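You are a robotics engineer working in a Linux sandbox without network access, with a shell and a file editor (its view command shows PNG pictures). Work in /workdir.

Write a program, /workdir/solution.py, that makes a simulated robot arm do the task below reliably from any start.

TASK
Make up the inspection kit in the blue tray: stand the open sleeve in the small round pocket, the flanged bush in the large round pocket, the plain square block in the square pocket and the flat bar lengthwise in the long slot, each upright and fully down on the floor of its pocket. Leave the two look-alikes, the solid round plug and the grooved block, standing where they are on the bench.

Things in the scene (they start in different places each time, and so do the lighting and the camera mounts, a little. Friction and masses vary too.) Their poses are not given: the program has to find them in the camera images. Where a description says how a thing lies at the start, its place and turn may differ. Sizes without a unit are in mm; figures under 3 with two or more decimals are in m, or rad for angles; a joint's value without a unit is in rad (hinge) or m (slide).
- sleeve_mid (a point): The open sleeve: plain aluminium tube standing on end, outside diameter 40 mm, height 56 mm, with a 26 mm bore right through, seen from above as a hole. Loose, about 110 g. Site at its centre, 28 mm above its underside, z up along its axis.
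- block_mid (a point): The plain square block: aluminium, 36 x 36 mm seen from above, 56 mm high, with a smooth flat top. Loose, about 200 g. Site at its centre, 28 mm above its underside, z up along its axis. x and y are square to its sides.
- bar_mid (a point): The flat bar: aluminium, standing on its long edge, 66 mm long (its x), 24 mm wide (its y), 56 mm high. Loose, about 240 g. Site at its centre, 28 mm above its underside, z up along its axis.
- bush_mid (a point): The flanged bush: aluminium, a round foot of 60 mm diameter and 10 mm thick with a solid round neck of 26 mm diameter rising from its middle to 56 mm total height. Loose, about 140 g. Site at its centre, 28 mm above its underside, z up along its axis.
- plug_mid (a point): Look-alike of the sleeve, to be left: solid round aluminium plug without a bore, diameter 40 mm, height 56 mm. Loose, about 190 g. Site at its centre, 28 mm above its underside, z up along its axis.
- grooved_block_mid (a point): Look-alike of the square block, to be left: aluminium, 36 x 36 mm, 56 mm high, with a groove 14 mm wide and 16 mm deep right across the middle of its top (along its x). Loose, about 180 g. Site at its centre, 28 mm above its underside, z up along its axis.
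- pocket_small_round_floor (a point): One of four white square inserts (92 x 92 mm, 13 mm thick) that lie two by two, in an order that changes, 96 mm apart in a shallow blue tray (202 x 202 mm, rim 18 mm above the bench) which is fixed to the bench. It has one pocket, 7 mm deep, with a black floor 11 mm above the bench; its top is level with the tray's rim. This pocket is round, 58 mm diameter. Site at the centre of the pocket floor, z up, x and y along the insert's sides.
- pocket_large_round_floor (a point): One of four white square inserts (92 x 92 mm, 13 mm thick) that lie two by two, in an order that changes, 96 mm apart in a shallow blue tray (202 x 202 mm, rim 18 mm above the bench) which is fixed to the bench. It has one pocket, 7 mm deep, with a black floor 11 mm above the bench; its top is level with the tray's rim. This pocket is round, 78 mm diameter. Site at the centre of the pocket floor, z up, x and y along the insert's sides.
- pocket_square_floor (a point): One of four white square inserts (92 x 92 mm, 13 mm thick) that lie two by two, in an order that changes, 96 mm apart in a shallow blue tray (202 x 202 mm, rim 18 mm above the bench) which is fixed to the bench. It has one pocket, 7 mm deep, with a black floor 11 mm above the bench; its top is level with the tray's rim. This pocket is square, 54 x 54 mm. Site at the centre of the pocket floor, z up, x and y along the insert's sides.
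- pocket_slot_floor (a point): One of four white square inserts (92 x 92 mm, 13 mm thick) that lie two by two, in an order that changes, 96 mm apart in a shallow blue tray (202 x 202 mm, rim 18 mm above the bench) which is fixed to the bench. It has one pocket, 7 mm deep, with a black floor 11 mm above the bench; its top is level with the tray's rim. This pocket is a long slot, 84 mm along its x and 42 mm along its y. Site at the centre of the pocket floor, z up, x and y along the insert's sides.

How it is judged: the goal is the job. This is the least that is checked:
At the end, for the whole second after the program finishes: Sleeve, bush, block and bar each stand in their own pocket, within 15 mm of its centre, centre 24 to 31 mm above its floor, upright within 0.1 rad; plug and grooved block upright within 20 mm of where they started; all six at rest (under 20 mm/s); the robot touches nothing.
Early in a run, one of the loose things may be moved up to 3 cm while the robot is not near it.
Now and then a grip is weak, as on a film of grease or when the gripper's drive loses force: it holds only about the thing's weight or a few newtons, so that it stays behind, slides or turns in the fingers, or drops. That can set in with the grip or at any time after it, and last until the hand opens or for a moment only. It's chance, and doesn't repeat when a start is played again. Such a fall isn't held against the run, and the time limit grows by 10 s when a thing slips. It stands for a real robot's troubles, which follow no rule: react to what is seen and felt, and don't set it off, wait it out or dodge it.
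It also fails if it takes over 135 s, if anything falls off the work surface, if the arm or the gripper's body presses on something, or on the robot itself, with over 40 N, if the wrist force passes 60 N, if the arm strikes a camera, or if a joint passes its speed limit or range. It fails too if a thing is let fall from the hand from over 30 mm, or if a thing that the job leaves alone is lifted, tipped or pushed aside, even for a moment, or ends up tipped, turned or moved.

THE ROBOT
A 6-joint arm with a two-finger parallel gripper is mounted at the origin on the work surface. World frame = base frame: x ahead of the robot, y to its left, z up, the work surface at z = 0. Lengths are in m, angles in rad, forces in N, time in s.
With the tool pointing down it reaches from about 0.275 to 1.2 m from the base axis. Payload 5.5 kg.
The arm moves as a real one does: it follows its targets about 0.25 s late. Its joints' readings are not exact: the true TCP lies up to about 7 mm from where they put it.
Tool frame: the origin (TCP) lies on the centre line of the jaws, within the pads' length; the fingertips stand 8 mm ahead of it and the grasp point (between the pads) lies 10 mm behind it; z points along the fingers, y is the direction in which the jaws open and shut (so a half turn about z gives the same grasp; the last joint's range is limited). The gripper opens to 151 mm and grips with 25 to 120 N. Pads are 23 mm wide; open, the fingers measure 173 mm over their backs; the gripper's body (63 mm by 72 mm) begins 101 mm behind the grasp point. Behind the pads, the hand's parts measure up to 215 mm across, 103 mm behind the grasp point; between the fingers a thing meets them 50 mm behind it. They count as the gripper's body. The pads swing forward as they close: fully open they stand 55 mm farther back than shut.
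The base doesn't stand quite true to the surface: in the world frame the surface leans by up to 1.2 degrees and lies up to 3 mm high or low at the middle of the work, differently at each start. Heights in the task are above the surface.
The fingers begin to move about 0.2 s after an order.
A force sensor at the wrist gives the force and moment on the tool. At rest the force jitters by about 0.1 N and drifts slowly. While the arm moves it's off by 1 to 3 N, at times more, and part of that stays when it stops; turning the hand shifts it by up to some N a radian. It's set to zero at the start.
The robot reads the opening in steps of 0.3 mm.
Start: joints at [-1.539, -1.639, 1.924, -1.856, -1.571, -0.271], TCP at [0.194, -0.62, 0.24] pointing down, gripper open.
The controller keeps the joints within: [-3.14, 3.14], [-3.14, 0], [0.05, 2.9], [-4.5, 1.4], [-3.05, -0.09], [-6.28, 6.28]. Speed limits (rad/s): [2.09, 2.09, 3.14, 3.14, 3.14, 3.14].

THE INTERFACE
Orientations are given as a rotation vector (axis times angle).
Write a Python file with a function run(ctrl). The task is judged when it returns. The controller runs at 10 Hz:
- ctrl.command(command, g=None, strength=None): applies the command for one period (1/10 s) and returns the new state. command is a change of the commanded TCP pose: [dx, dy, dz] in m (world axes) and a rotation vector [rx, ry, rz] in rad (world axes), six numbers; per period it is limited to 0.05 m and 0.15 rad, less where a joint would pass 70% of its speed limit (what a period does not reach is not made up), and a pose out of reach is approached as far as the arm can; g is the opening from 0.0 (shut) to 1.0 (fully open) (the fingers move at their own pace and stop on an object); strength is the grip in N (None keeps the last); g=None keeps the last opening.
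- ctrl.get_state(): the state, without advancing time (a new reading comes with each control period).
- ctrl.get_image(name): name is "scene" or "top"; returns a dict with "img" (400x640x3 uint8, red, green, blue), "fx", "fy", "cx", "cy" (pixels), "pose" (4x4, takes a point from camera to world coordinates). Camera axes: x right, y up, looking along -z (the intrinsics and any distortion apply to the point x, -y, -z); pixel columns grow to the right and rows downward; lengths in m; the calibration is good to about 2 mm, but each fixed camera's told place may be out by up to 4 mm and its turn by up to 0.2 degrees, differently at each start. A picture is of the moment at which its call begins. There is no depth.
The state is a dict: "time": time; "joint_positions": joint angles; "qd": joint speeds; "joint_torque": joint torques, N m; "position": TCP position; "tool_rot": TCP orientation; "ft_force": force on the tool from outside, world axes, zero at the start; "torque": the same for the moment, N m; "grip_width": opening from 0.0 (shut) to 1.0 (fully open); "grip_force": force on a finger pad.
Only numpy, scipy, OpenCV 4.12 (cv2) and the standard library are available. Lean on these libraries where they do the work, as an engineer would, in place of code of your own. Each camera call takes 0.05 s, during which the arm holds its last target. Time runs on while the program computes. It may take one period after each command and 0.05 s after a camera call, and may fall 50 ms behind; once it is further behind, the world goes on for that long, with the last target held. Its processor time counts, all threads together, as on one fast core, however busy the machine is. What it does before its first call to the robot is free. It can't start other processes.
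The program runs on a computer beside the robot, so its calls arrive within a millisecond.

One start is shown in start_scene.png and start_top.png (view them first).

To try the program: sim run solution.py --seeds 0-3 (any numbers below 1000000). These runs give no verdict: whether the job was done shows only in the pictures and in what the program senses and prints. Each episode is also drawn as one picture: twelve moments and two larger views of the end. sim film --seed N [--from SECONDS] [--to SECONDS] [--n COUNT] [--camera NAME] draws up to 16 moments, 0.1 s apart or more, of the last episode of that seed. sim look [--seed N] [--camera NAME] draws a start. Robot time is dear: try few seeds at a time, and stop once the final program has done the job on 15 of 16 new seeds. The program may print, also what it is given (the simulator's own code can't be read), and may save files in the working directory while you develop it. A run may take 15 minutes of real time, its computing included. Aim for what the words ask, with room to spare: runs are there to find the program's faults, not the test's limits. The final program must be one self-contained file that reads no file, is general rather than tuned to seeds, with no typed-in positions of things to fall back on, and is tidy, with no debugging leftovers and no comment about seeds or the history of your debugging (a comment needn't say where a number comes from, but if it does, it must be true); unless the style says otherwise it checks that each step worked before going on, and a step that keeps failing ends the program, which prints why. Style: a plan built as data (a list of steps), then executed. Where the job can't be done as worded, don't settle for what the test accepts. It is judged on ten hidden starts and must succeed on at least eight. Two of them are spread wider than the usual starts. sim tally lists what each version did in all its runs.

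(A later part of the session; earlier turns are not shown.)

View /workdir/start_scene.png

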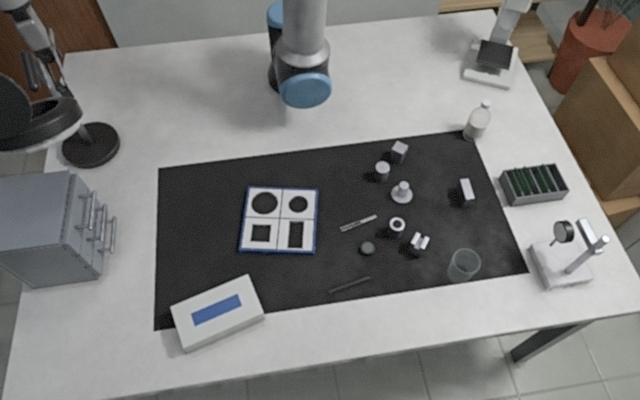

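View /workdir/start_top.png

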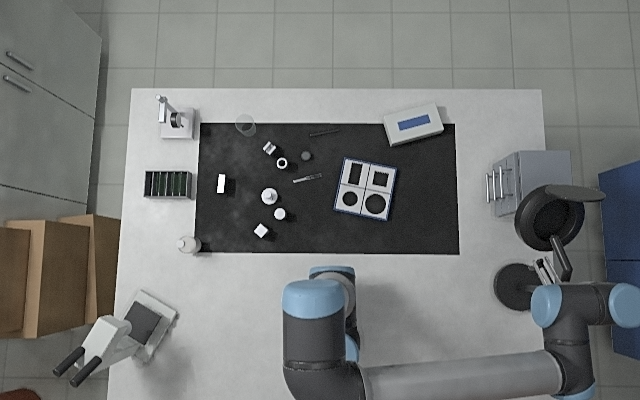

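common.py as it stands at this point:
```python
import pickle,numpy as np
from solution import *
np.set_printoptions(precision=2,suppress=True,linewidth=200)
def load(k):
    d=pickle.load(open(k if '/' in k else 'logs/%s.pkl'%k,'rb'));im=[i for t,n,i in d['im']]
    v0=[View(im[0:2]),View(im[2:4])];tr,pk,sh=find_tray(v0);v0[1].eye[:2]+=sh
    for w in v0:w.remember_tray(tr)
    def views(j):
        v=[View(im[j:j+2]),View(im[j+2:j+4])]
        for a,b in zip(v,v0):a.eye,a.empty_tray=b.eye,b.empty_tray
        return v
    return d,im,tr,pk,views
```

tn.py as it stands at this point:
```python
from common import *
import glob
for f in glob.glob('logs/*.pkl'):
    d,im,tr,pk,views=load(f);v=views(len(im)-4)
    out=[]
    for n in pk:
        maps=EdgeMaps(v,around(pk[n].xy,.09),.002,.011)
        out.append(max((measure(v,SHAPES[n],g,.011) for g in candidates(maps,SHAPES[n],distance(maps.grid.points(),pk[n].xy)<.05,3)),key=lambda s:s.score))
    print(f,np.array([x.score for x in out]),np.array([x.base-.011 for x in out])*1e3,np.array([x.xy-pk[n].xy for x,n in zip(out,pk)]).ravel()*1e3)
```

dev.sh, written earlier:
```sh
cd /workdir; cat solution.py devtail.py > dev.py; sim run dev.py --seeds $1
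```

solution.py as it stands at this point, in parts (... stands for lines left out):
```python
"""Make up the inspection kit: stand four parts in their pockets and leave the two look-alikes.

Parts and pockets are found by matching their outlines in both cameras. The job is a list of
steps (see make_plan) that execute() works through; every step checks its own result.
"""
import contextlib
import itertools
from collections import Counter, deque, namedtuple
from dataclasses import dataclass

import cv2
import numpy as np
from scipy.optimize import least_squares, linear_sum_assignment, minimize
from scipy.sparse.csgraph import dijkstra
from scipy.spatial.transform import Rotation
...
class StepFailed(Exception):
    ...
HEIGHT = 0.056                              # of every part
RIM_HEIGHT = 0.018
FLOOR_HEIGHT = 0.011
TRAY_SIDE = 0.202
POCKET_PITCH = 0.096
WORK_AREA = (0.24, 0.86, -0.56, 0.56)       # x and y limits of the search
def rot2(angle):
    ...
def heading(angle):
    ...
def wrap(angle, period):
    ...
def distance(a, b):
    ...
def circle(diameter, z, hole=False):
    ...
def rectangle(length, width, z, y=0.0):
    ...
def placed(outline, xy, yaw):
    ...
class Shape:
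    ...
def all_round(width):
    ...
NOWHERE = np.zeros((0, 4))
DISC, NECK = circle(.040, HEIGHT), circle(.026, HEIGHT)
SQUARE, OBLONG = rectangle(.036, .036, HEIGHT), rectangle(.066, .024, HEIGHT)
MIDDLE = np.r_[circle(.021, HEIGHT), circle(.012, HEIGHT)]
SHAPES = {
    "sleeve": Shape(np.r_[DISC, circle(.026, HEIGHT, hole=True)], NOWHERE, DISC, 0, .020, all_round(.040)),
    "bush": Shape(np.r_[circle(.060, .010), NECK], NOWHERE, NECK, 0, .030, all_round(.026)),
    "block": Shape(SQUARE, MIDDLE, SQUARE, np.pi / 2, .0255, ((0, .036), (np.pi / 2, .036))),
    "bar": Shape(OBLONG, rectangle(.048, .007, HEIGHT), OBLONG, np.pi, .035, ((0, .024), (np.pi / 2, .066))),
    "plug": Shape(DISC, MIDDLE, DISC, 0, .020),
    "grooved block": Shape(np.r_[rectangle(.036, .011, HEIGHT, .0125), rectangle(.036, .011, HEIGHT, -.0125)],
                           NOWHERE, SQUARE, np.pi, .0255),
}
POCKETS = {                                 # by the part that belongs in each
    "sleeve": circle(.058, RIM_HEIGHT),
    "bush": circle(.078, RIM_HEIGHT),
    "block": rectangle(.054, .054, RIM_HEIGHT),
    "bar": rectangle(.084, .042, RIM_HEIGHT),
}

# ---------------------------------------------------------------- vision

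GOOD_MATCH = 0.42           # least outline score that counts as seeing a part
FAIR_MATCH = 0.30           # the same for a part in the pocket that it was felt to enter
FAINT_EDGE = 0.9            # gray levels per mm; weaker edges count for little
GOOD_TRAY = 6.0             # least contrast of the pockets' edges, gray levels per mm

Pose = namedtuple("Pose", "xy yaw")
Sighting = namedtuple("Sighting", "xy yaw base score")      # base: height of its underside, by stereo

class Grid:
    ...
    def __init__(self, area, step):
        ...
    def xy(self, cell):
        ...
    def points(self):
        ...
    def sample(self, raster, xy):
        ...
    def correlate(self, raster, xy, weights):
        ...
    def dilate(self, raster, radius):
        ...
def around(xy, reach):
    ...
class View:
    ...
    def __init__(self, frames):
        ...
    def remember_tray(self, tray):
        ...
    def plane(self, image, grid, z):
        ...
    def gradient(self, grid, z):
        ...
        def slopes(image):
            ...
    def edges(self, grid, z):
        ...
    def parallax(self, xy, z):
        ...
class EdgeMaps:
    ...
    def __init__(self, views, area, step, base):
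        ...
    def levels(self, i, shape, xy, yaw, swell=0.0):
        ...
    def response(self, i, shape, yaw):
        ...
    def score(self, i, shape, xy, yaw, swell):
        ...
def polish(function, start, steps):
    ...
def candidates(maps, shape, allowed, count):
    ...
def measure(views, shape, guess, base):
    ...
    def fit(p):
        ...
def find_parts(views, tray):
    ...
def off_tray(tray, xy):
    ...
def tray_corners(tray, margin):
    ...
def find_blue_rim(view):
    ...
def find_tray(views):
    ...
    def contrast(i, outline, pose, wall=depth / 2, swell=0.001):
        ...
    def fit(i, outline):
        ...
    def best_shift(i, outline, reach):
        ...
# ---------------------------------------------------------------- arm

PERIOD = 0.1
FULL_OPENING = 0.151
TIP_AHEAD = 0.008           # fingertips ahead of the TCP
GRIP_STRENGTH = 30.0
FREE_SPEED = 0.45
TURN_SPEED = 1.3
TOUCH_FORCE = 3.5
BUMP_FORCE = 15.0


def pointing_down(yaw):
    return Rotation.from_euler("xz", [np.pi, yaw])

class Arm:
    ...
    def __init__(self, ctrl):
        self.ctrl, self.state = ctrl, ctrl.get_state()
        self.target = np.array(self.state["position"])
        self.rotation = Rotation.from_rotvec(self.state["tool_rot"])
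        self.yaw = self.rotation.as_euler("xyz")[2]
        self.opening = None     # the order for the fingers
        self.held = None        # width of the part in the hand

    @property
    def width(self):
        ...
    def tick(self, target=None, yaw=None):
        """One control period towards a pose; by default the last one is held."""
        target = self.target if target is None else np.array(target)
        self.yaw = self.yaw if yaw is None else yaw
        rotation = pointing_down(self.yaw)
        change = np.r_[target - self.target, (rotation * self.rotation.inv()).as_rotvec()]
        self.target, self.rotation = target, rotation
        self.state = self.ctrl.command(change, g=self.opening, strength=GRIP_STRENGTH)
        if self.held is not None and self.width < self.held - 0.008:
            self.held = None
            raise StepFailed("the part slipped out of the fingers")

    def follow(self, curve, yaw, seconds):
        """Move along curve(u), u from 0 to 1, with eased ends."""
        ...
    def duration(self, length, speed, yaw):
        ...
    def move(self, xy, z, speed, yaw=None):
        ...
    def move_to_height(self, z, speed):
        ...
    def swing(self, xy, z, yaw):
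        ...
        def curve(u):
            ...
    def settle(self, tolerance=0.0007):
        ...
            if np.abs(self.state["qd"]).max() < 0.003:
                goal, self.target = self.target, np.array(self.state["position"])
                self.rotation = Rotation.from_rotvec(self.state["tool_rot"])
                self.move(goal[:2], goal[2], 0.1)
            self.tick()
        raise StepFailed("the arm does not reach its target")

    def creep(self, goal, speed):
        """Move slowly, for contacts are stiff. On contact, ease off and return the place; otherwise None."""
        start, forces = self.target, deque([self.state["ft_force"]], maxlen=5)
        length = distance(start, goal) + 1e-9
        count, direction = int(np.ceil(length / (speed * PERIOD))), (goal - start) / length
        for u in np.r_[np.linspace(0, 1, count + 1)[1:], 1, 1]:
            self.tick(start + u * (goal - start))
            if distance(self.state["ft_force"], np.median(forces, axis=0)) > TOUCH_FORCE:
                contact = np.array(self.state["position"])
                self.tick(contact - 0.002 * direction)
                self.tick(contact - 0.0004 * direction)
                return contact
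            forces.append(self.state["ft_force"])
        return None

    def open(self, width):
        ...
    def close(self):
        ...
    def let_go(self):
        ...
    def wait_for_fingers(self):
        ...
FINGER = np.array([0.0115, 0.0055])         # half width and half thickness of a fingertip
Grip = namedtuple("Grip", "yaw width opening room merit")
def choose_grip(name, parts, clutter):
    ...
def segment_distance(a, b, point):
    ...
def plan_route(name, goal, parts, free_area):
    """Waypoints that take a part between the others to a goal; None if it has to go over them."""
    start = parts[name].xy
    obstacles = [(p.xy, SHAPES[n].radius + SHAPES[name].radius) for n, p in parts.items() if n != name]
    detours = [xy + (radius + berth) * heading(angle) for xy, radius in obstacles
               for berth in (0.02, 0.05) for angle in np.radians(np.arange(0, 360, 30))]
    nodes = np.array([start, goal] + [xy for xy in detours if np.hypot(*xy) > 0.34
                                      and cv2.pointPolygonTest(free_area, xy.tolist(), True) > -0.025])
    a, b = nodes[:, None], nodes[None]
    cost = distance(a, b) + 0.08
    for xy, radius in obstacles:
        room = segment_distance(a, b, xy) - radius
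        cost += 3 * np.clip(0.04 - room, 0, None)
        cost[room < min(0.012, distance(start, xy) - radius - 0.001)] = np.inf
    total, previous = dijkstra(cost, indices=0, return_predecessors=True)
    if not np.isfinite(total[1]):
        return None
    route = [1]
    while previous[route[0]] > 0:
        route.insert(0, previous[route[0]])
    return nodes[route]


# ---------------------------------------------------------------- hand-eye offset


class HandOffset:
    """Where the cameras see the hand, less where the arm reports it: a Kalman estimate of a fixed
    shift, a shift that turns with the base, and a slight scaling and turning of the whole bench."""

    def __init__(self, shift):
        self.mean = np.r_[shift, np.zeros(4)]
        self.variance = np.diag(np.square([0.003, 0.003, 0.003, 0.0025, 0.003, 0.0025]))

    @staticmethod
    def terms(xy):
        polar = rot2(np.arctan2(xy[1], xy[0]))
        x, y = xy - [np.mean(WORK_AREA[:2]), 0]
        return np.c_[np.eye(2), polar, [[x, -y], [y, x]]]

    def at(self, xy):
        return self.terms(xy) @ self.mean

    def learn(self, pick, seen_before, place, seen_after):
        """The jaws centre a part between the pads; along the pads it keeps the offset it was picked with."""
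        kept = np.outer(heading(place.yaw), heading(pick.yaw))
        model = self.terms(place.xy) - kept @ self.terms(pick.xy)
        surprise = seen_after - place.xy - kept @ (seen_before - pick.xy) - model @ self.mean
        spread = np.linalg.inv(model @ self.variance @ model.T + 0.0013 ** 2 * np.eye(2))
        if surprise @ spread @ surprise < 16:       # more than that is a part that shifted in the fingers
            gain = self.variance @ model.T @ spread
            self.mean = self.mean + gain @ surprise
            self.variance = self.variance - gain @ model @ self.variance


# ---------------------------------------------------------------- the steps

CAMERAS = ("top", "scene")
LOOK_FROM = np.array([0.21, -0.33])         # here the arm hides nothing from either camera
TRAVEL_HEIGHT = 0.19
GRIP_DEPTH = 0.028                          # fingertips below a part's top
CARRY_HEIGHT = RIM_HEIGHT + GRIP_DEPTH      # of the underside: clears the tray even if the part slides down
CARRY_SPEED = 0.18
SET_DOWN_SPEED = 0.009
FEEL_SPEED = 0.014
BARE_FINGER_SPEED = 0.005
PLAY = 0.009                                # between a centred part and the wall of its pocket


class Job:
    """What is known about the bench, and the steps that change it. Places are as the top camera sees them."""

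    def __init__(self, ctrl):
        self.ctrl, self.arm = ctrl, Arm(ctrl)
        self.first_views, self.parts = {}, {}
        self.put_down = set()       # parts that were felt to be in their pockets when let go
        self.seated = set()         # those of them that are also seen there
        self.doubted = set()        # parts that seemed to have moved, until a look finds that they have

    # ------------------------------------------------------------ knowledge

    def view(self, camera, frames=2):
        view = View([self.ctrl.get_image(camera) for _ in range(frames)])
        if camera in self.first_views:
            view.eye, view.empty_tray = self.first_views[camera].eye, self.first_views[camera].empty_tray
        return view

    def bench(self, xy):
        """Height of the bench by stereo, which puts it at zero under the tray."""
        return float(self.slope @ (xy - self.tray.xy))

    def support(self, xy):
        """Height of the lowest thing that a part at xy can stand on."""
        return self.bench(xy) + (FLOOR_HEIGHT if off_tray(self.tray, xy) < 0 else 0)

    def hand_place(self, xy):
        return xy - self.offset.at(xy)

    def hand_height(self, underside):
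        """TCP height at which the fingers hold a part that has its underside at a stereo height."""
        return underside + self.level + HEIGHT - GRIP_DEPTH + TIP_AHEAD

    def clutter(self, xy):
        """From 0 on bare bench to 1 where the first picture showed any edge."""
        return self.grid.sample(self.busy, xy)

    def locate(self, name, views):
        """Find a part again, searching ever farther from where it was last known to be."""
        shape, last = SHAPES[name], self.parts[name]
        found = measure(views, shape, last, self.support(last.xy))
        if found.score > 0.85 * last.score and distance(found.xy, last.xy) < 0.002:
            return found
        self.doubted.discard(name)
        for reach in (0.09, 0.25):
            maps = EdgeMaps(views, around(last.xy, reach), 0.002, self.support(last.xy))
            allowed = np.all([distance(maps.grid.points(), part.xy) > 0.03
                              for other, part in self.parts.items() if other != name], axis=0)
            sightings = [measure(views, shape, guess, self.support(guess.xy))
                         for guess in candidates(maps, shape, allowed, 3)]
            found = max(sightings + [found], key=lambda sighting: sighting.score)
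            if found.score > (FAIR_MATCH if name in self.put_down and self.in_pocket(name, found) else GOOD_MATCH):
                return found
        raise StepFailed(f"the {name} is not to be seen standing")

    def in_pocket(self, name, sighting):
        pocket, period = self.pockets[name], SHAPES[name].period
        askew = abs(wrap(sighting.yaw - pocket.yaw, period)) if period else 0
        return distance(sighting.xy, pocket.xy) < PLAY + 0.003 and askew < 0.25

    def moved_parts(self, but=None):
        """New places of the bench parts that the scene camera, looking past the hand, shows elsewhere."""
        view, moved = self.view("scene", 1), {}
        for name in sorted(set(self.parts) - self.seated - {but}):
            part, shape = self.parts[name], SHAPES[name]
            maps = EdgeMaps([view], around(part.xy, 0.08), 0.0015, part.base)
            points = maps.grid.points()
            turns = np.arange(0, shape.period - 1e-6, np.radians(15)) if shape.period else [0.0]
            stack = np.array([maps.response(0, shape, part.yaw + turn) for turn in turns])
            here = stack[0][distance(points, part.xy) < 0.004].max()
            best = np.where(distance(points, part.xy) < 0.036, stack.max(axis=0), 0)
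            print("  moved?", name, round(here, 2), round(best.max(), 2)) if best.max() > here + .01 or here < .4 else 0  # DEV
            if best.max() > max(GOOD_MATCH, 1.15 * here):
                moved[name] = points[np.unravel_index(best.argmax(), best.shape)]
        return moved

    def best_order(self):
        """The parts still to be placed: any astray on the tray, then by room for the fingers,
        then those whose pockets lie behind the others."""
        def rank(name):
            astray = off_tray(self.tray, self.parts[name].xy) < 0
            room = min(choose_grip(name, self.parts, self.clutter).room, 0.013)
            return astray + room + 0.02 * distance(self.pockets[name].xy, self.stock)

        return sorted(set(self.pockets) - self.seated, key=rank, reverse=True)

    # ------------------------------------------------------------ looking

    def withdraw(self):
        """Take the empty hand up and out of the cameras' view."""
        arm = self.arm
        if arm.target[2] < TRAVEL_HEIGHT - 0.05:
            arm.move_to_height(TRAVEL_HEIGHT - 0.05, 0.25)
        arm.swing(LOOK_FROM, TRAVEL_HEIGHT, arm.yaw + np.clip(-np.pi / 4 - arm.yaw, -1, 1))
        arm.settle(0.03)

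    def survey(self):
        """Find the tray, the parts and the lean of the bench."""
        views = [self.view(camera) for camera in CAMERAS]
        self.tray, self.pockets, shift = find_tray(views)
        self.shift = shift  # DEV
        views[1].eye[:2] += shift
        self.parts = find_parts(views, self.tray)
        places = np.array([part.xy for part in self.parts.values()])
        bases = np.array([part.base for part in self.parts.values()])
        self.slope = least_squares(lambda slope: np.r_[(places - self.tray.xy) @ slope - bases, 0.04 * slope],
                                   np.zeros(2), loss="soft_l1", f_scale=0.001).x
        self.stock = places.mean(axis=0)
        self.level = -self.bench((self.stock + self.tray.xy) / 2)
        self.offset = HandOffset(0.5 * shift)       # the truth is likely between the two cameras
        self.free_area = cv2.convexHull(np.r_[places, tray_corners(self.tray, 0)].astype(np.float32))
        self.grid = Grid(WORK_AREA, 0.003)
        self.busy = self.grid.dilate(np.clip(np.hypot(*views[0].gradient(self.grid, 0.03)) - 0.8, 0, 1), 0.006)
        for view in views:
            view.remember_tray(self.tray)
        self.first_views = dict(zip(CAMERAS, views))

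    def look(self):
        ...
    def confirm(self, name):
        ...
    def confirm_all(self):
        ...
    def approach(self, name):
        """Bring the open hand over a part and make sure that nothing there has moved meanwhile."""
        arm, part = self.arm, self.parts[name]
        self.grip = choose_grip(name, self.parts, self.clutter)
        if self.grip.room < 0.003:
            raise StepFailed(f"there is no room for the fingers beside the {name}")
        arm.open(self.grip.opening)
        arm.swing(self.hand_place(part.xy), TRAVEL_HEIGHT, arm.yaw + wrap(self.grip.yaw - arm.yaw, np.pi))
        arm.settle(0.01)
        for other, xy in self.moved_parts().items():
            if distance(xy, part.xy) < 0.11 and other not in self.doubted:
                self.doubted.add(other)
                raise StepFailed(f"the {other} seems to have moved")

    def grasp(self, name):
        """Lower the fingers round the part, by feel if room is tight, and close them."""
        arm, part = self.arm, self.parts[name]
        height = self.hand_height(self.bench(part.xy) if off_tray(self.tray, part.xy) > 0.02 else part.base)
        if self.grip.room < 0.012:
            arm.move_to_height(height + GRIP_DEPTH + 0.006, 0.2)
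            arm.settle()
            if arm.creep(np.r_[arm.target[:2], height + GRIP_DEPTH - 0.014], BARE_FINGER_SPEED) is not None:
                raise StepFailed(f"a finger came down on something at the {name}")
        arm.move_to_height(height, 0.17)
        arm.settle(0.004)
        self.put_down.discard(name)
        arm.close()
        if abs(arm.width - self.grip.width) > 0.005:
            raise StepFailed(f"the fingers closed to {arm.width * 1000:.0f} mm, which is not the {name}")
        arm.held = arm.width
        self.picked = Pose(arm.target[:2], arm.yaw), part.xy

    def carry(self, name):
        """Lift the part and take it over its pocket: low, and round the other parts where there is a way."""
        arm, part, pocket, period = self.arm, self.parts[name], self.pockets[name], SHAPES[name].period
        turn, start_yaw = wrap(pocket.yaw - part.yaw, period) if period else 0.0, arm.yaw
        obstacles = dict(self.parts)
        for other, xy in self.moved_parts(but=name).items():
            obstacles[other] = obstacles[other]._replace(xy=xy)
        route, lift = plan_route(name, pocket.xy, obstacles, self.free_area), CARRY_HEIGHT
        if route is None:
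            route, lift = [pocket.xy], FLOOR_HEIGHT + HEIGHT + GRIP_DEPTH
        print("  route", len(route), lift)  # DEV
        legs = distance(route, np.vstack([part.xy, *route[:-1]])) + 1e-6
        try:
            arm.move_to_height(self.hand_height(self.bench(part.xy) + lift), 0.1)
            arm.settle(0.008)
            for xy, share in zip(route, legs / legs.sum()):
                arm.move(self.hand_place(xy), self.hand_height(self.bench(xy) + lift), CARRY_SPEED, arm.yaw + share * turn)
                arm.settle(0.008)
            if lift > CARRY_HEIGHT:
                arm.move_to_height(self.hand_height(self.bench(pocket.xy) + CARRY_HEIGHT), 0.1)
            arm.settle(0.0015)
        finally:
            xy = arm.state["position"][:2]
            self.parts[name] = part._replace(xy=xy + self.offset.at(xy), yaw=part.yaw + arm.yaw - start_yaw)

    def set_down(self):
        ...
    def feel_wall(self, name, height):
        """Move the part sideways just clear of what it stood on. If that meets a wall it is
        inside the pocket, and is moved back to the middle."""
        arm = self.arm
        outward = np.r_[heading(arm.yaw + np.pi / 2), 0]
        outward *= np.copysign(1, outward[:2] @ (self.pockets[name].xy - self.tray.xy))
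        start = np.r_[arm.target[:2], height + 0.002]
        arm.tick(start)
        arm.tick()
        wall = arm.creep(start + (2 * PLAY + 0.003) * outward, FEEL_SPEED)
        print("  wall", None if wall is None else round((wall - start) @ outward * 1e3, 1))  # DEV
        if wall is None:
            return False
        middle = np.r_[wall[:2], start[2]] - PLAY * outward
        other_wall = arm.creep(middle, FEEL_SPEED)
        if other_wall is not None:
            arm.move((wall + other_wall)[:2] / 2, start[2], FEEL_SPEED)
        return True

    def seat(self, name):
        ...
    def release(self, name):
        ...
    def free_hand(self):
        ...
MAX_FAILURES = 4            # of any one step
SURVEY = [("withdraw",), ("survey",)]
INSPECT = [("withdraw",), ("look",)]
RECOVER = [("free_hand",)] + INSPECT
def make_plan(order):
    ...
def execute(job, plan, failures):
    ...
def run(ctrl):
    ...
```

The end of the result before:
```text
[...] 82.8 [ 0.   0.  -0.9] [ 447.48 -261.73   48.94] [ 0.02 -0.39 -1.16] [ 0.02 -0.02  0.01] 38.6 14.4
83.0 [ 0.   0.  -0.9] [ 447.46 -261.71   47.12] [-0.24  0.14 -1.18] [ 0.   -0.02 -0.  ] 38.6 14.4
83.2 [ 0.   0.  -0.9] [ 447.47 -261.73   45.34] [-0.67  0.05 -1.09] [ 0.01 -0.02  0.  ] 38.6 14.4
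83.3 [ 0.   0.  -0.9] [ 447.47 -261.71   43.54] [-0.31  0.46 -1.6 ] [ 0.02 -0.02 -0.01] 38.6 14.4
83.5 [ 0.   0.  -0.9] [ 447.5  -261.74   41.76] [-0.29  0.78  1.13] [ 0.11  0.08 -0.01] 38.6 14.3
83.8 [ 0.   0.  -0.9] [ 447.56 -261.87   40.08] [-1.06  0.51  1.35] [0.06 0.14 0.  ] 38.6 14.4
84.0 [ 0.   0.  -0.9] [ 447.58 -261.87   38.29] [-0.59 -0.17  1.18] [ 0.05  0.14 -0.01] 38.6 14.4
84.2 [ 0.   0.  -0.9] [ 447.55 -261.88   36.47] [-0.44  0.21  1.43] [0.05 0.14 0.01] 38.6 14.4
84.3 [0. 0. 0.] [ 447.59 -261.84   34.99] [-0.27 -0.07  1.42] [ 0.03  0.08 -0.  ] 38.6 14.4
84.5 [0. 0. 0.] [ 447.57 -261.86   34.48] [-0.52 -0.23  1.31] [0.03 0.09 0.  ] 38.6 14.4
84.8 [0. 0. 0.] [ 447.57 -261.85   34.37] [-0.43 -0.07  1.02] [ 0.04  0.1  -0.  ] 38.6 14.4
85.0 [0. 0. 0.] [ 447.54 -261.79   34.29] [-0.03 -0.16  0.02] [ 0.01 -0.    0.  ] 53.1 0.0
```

```bash
cd /workdir; cat > tn.py <<'E'
from common import *
import glob,solution as S
def mk(mode):
    def gradient(self, grid, z):
        def slopes(image):
            flat = cv2.GaussianBlur(self.plane(image, grid, z), None, 0.0015 / grid.step)
            return np.array([cv2.Sobel(flat, -1, 0, 1), cv2.Sobel(flat, -1, 1, 0)]) * np.float32(0.001 / (8 * grid.step))
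        now = slopes(self.gray)
        if self.empty_tray is None or mode=='none' or (mode=='scene' and self.eye[0]<.7): return now
        old = slopes(self.empty_tray[0]) * self.plane(self.empty_tray[1], grid, z)
        if mode=='min':
            return np.where((now**2).sum(0)<((now-old)**2).sum(0),now,now-old)
        return now - np.clip(np.sum(now * old, axis=0) / (np.sum(old * old, axis=0) + 1), 0, 1) * old
    return gradient
L=[load(f) for f in sorted(glob.glob('logs/*.pkl'))]
for mode in ('none','min','proj','scene'):
  View.gradient=mk(mode);R=[];E=[];Z=[];V=[]
  for d,im,tr,pk,views in L:
    for j,dst in ((len(im)-4,R),(0,E)):
      v=views(j)
      for n in pk:
        maps=EdgeMaps(v,around(pk[n].xy,.09),.002,.011)
        b=max([measure(v,SHAPES[n],g,.011) for g in candidates(maps,SHAPES[n],distance(maps.grid.points(),pk[n].xy)<.012,1)]+[measure(v,SHAPES[n],pk[n],.011)],key=lambda s:s.score)
        dst.append(b.score)
        if j: Z.append(b.base*1e3-11)
  print(mode,'true',np.sort(R)[:10],np.mean(R).round(2),'empty',np.sort(E)[-5:],'dz',np.mean(Z).round(1),np.std(Z).round(1))
E
python3 tn.py
```

```text
none true [0.38 0.45 0.45 0.46 0.46 0.47 0.48 0.48 0.49 0.49] 0.54 empty [0.29 0.3  0.3  0.32 0.33] dz -1.2 2.1
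min true [0.31 0.39 0.39 0.4  0.43 0.44 0.44 0.45 0.46 0.47] 0.51 empty [0.02 0.03 0.04 0.04 0.04] dz -0.9 1.8
proj true [0.32 0.33 0.33 0.34 0.37 0.39 0.39 0.44 0.45 0.46] 0.51 empty [0.07 0.07 0.07 0.07 0.08] dz -0.9 2.2
scene true [0.33 0.36 0.38 0.39 0.4  0.43 0.45 0.47 0.47 0.49] 0.53 empty [0.16 0.17 0.17 0.18 0.19] dz -0.9 1.9
```

```bash
cd /workdir; python3 - <<'E'
s=open('solution.py').read()
def rep(a,b):
    global s
    assert s.count(a)==1,(s.count(a),a); s=s.replace(a,b)
def cut(a,b,new):
    global s
    i=s.index(a);j=s.index(b,i) if b else len(s); s=s[:i]+new+s[j:]
cut("        old = slopes(self.empty_tray[0])","\n    def edges",'''        change = now - slopes(self.empty_tray[0]) * self.plane(self.empty_tray[1], grid, z)
        return np.where(np.hypot(*now) < np.hypot(*change), now, change)
''')
cut("FAIR_MATCH =","\nFAINT","FAIR_MATCH = 0.27           # the same on the tray, where parts stand out less")
rep("TURN_SPEED = 1.3","TURN_SPEED = 1.05")
rep("TOUCH_FORCE = 3.5","TOUCH_FORCE = 3.5           # a contact, if felt once\nLIGHT_TOUCH_FORCE = 1.7     # a contact, if felt three times running")
rep("        self.held = None        # width of the part in the hand\n","        self.held = None        # width of the part in the hand\n        self.least_grip = 0.0   # pad force below which the grip counts as failed\n")
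rep('''            raise StepFailed("the part slipped out of the fingers")
''','''            raise StepFailed("the part slipped out of the fingers")
        if self.state["grip_force"] < self.least_grip:
            raise StepFailed(f"the grip has weakened to {self.state['grip_force']:.0f} N")
''')
rep('self.least_grip = 0.0   #','self.least_grip = -1.0  #')
cut("    def creep(","    def open(",'''    def creep(self, goal, speed, ease=0.0004):
        """Move slowly, for contacts are stiff. On contact, ease off and return the place; otherwise None."""
        start, forces = self.target, deque([self.state["ft_force"]] * 9, maxlen=9)
        length = distance(start, goal) + 1e-9
        count, direction = int(np.ceil(length / (speed * PERIOD))), (goal - start) / length
        for u in np.r_[np.linspace(0, 1, count + 1)[1:], 1, 1, 1]:
            self.tick(start + u * (goal - start))
            forces.append(self.state["ft_force"])
            free = np.median(forces, axis=0)
            resistance = (free - np.array(forces)[-3:]) @ direction
            if distance(forces[-1], free) > TOUCH_FORCE or resistance.min() > LIGHT_TOUCH_FORCE:
                contact = np.array(self.state["position"])
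                self.tick(contact - 0.004 * direction)
                for _ in range(4):
                    self.tick(contact - ease * direction)
                    if distance(self.state["ft_force"], free) < 1.0:
                        break
                return contact
        return None

    def lift(self, z):
        """Raise the held part, but not with a grip that has lost its force."""
        self.least_grip = 0.6 * GRIP_STRENGTH
        try:
            self.move_to_height(z, 0.1)
            self.settle(0.008)
        finally:
            self.least_grip = -1.0

''')
rep('''            arm.move_to_height(self.hand_height(self.bench(part.xy) + lift), 0.1)
            arm.settle(0.008)
''','''            arm.lift(self.hand_height(self.bench(part.xy) + lift))
''')
rep("SET_DOWN_SPEED = 0.009\nFEEL_SPEED = 0.014\nBARE_FINGER_SPEED = 0.005","SET_DOWN_SPEED = 0.006\nFEEL_SPEED = 0.014\nBARE_FINGER_SPEED = 0.0045")
rep("found.score > (FAIR_MATCH if name in self.put_down and self.in_pocket(name, found) else GOOD_MATCH)","found.score > (FAIR_MATCH if off_tray(self.tray, found.xy) < 0 else GOOD_MATCH)")
rep("max(GOOD_MATCH, 1.15 * here)","max(GOOD_MATCH, here + 0.2)")
rep("if best.max() > here + .01 or here < .4 else 0","if best.max() > here + .1 else 0")
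rep("(2 * PLAY + 0.003) * outward, FEEL_SPEED)","(2 * PLAY + 0.003) * outward, FEEL_SPEED, ease=0.002)")
rep("other_wall = arm.creep(middle, FEEL_SPEED)","other_wall = arm.creep(middle, FEEL_SPEED, ease=0.001)")
rep('''        arm.tick(start)
        arm.tick()
''','''        arm.tick(start)
        arm.settle(0.001)
''')
rep("height + 0.002]","height + 0.0018]")
# route cost, order
rep('''    """Waypoints that take a part between the others to a goal; None if it has to go over them."""''','''    """Waypoints that take a part between the others to a goal, and their cost; no waypoints if there is no way."""''')
rep("        return None\n    route = [1]","        return None, np.inf\n    route = [1]")
rep("    return nodes[route]","    return nodes[route], total[1]")
rep("route, lift = plan_route(name, pocket.xy, obstacles, self.free_area), CARRY_HEIGHT","route, lift = plan_route(name, pocket.xy, obstacles, self.free_area)[0], CARRY_HEIGHT")
cut("    def best_order","    # ------------------------------------------------------------ looking",'''    def best_order(self):
        """The order of the parts still to be placed that gives the easiest grips and routes.
        A part astray on the tray goes first, and tight grips late, when the hand's offset is better known."""
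        @functools.cache
        def trouble(name, done):
            parts = {n: Pose(*self.pockets[n]) if n in done else part for n, part in self.parts.items()}
            route = min(plan_route(name, self.pockets[name].xy, parts, self.free_area)[1], 2.0)
            squeeze = max(0, 0.016 - choose_grip(name, parts, self.clutter).room)
            astray = off_tray(self.tray, parts[name].xy) < 0
            return route + 200 * squeeze / (1 + len(done)) + 10 * astray * len(done)

        return min(itertools.permutations(sorted(set(self.pockets) - self.seated)),
                   key=lambda order: sum(trouble(name, frozenset(order[:i])) for i, name in enumerate(order)))

''')
rep("Pose(*self.pockets[n])","self.pockets[n]")
rep("import itertools\n","import functools\nimport itertools\n")
rep('''        self.stock = places.mean(axis=0)
        self.level = -self.bench((self.stock + self.tray.xy) / 2)''','''        self.level = -self.bench((places.mean(axis=0) + self.tray.xy) / 2)      # the middle of the work is near z = 0''')
rep("TRAVEL_HEIGHT = 0.19","HOME_YAW = -np.pi / 4                       # the last joint is near the middle of its range\nTRAVEL_HEIGHT = 0.19")
rep("np.clip(-np.pi / 4 - arm.yaw, -1, 1)","np.clip(HOME_YAW - arm.yaw, -0.8, 0.8)")
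rep('''        arm.swing(self.hand_place(part.xy), TRAVEL_HEIGHT, arm.yaw + wrap(self.grip.yaw - arm.yaw, np.pi))''','''        near = np.clip(arm.yaw, HOME_YAW - np.pi / 2, HOME_YAW + np.pi / 2)
        arm.swing(self.hand_place(part.xy), TRAVEL_HEIGHT, near + wrap(self.grip.yaw - near, np.pi))''')
cut('        """Lower the fingers round','        arm.move_to_height(height, 0.17)','''        """Lower the fingers round the part and close them. They feel their way past its top
        if room is tight, and all the way down if the part was dropped and is not clearly seen."""
        arm, part = self.arm, self.parts[name]
        height = self.hand_height(self.bench(part.xy) if off_tray(self.tray, part.xy) > 0.02 else part.base)
        unsure = name in self.dropped and part.score < CLEAR_MATCH
        if unsure or self.grip.room < 0.012:
            arm.move_to_height(height + GRIP_DEPTH + 0.008, 0.2)
            arm.settle()
            until = height if unsure else height + GRIP_DEPTH - 0.014
            if arm.creep(np.r_[arm.target[:2], until], BARE_FINGER_SPEED) is not None:
                raise StepFailed(f"a finger came down on something at the {name}")
''')
rep("GOOD_MATCH = 0.42","CLEAR_MATCH = 0.58\nGOOD_MATCH = 0.42")
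rep("CLEAR_MATCH = 0.58\n","CLEAR_MATCH = 0.58          # outline score that leaves no doubt\n")
rep("        self.doubted = set() ","        self.dropped = set()        # parts that left the fingers on the way\n        self.doubted = set() ")
rep('''        finally:
            xy = arm.state["position"][:2]
''','''        finally:
            if arm.held is None:
                self.dropped.add(name)
            xy = arm.state["position"][:2]
''')
open('solution.py','w').write(s)
E
sh dev.sh 6,7,8,9
```

```text
seed 6: ran (90.59 s, 2.64 s of it while the program computed)
  peaks (forces smoothed over 0.04 s; joint_speed as a share of its limit): {'wrist_N': 14.8, 'joint_speed': 0.59}
  printed:
    2.5 survey shift [-0.9 -2.9] slope [-0.5  0.1] scores [0.74, 0.67, 0.82, 0.81, 0.8, 0.75]
      moved? sleeve -0.07 0.72
    4.6 s, approach bush: the sleeve seems to have moved
    6.8 look  e [-0.5 -1.4  0.   0.   0.   0. ]
    11.2 grasp bush room 16.0 w 24.6 F 29.7
      route 1 0.046
      contact 0.7
      wall 7.0
      contact 0.5
    26.5 look bush [0.3 1.3] dz-0.9 y-0.0 s0.63 e [-0.5 -1.4  0.   0.   0.   0. ]
    31.1 grasp block room 16.0 w 35.2 F 31.3
      route 1 0.046
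      contact 0.2
      wall 9.8
      contact 0.1
    47.3 look bush [0.3 1.2] dz-0.8 y-0.0 s0.63 | block [-0.2 -0. ] dz-2.1 y1.8 s0.54 e [-1.1 -1.3 -1.5 -0.1 -0.4 -0.1]
    52.5 grasp bar room 16.0 w 23.2 F 30.9
      route 2 0.046
      contact 0.1
      wall 8.1
      contact 0.2
    69.3 look bush [0.3 1.2] dz-0.7 y-0.0 s0.63 | block [-0.2 -0.1] dz-2.4 y1.8 s0.55 | bar [-1.9  1.1] dz-3.4 y0.6 s0.67 e [-1.5 -1.8 -1.5 -0.5 -0.4 -0.2]
    73.8 grasp sleeve room 16.0 w 38.8 F 30.4
      route 1 0.046
      contact 0.2
      wall 9.6
      contact 0.2
    89.3 look sleeve [1.  2.1] dz0.5 y-0.0 s0.69 | bush [0.4 1.2] dz-0.9 y-0.0 s0.63 | block [-0.3 -0.2] dz-2.5 y2.0 s0.55 | bar [-1.6  1. ] dz-3.3 y0.7 s0.71 e [-1.6 -0.6 -1.4  0.1 -0.1 -0.3]
    The kit is complete after 89.0 s.
    log 336281
seed 7: ran (92.23 s, 2.33 s of it while the program computed)
  peaks (forces smoothed over 0.04 s; joint_speed as a share of its limit): {'wrist_N': 12.67, 'joint_speed': 0.6}
  printed:
    2.5 survey shift [ 2.2 -2.8] slope [0.2 0.6] scores [0.84, 0.66, 0.85, 0.81, 0.78, 0.67]
      moved? bush 0.05 0.7
    7.1 grasp block room 16.0 w 35.2 F 31.9
      moved? bush 0.04 0.69
      route 1 0.046
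      contact 0.8
      wall 13.4
      contact 0.9
    23.4 look block [0.4 4. ] dz-4.0 y-0.2 s0.45 e [ 1.1 -1.4  0.   0.   0.   0. ]
    27.8 grasp bush room 16.0 w 24.6 F 29.7
      route 1 0.046
      contact -1.0
      wall 8.6
      contact -1.1
    43.9 look bush [1.2 0.7] dz-2.9 y0.0 s0.57 | block [-0.1  4.3] dz-1.1 y-0.6 s0.44 e [-0.8 -0.8 -2.5  0.5 -0.3  0.2]
    49.0 grasp bar room 16.0 w 23.2 F 31.2
      route 2 0.046
      contact -2.1
      wall 9.7
      contact -2.2
    68.3 look bush [1.3 0.7] dz-2.8 y0.0 s0.58 | block [0.2 4.3] dz-1.6 y-0.3 s0.44 | bar [ 0.5 -1.4] dz-2.4 y-0.4 s0.46 e [-0.9 -0.8 -2.3  1.4 -0.2  0.5]
    73.0 grasp sleeve room 16.0 w 38.3 F 31.1
      moved? grooved block 0.16 0.3
      route 2 0.046
      contact -3.2
      wall 10.8
      contact -3.3
    90.9 look sleeve [-1.7  0.4] dz-2.4 y0.0 s0.47 | bush [1.3 0.7] dz-3.0 y0.0 s0.58 | block [0.  4.3] dz-1.0 y-0.6 s0.45 | bar [ 0.6 -1.4] dz-2.0 y-0.7 s0.47 e [-1.1 -1.3 -2.3  1.6 -0.   0.6]
    The kit is complete after 90.6 s.
    log 257594
seed 8: ran (94.19 s, 2.29 s of it while the program computed)
  peaks (forces smoothed over 0.04 s; joint_speed as a share of its limit): {'wrist_N': 15.32, 'joint_speed': 0.49}
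  printed:
    2.5 survey shift [-5.5  0.3] slope [ 0.  -0.2] scores [0.58, 0.63, 0.71, 0.8, 0.79, 0.62]
      moved? sleeve -0.01 0.65
    7.7 grasp bar room 16.0 w 23.2 F 31.8
      moved? sleeve -0.04 0.73
      route 1 0.046
      contact -1.8
      wall 10.3
      contact -1.9
    25.3 look bar [ 1.9 -1.7] dz-0.2 y-0.2 s0.49 e [-2.8  0.1  0.   0.   0.   0. ]
    30.6 grasp sleeve room 16.0 w 39.4 F 30.9
      route 2 0.046
      contact -1.1
      wall 8.5
      contact -1.1
    48.0 look sleeve [-0.3  0.8] dz-1.0 y0.0 s0.49 | bar [ 1.8 -1.5] dz0.1 y-0.3 s0.50 e [-2.  -0.9 -0.2  0.4 -0.4  0.6]
    53.6 grasp block room 16.0 w 35.2 F 32.2
      route 1 0.046
      contact -2.1
      wall 10.7
      contact -2.0
    71.4 look sleeve [-0.5  1.1] dz-0.8 y0.0 s0.48 | block [-1.6  3.4] dz0.4 y0.9 s0.46 | bar [ 1.8 -1.5] dz-0.2 y-0.7 s0.53 e [-2.8 -1.  -1.   0.5 -0.2  0.7]
    76.2 grasp bush room 16.0 w 24.6 F 30.6
      route 2 0.046
      contact 0.1
      wall 10.8
      contact 0.1
    92.9 look sleeve [-0.5  0.9] dz-0.9 y0.0 s0.48 | bush [-0.6  0.5] dz-1.6 y0.0 s0.54 | block [-1.6  3.3] dz0.1 y0.3 s0.47 | bar [ 1.9 -1.4] dz-0.1 y-1.0 s0.52 e [-1.5 -1.  -2.6  0.2 -2.4  0. ]
    The kit is complete after 92.6 s.
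    log 318191
seed 9: ran (90.55 s, 3.0 s of it while the program computed)
  peaks (forces smoothed over 0.04 s; joint_speed as a share of its limit): {'wrist_N': 11.2, 'joint_speed': 0.51}
  printed:
    2.6 survey shift [ 5.9 -2.5] slope [-0.3 -0.2] scores [0.76, 0.6, 0.77, 0.78, 0.78, 0.72]
      moved? block -0.07 0.76
    4.9 s, approach sleeve: the block seems to have moved
    7.2 look  e [ 3.  -1.2  0.   0.   0.   0. ]
    11.9 grasp sleeve room 16.0 w 38.3 F 30.6
      route 1 0.046
      contact 3.8
      wall 11.9
      contact 3.7
    27.9 look sleeve [1.9 0.4] dz0.9 y0.0 s0.39 e [ 3.  -1.2  0.   0.   0.   0. ]
    32.9 grasp bush room 16.0 w 24.3 F 30.1
      moved? bar -0.07 0.29
      route 1 0.046
      contact 1.9
      wall 12.2
      contact 1.8
    49.0 look sleeve [1.7 0.7] dz1.0 y0.0 s0.39 | bush [-1.   0.6] dz-2.6 y0.0 s0.47 e [ 2.7 -1.2 -1.1  0.2 -0.4  0.3]
    53.8 grasp bar room 16.0 w 22.9 F 30.6
      route 1 0.046
      contact 0.7
      wall 7.2
      contact 0.7
    69.9 look sleeve [2.  0.4] dz0.5 y0.0 s0.39 | bush [-0.9  0.6] dz-2.4 y0.0 s0.46 | bar [-1.6  1.1] dz0.6 y-1.2 s0.50 e [ 4.   0.6 -1.4  0.6 -1.6 -0.4]
    74.0 grasp block room 16.0 w 35.2 F 31.4
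      route 1 0.046
      contact 0.3
      wall 8.5
      contact 0.3
    89.2 look sleeve [2.  0.4] dz0.5 y0.0 s0.39 | bush [-0.9  0.6] dz-2.3 y0.0 s0.46 | block [-0.3  1.3] dz0.4 y1.4 s0.39 | bar [-1.4  1.2] dz1.4 y-1.5 s0.48 e [ 4.   1.8 -1.8  1.3 -1.5 -0.3]
    The kit is complete after 88.9 s.
    log 306177
seed 6 drawn, picture: /workdir/pics/film_32_6.png
seed 7 drawn, picture: /workdir/pics/film_32_7.png
seed 8 drawn, picture: /workdir/pics/film_32_8.png
seed 9 drawn, picture: /workdir/pics/film_32_9.png
4 run
```

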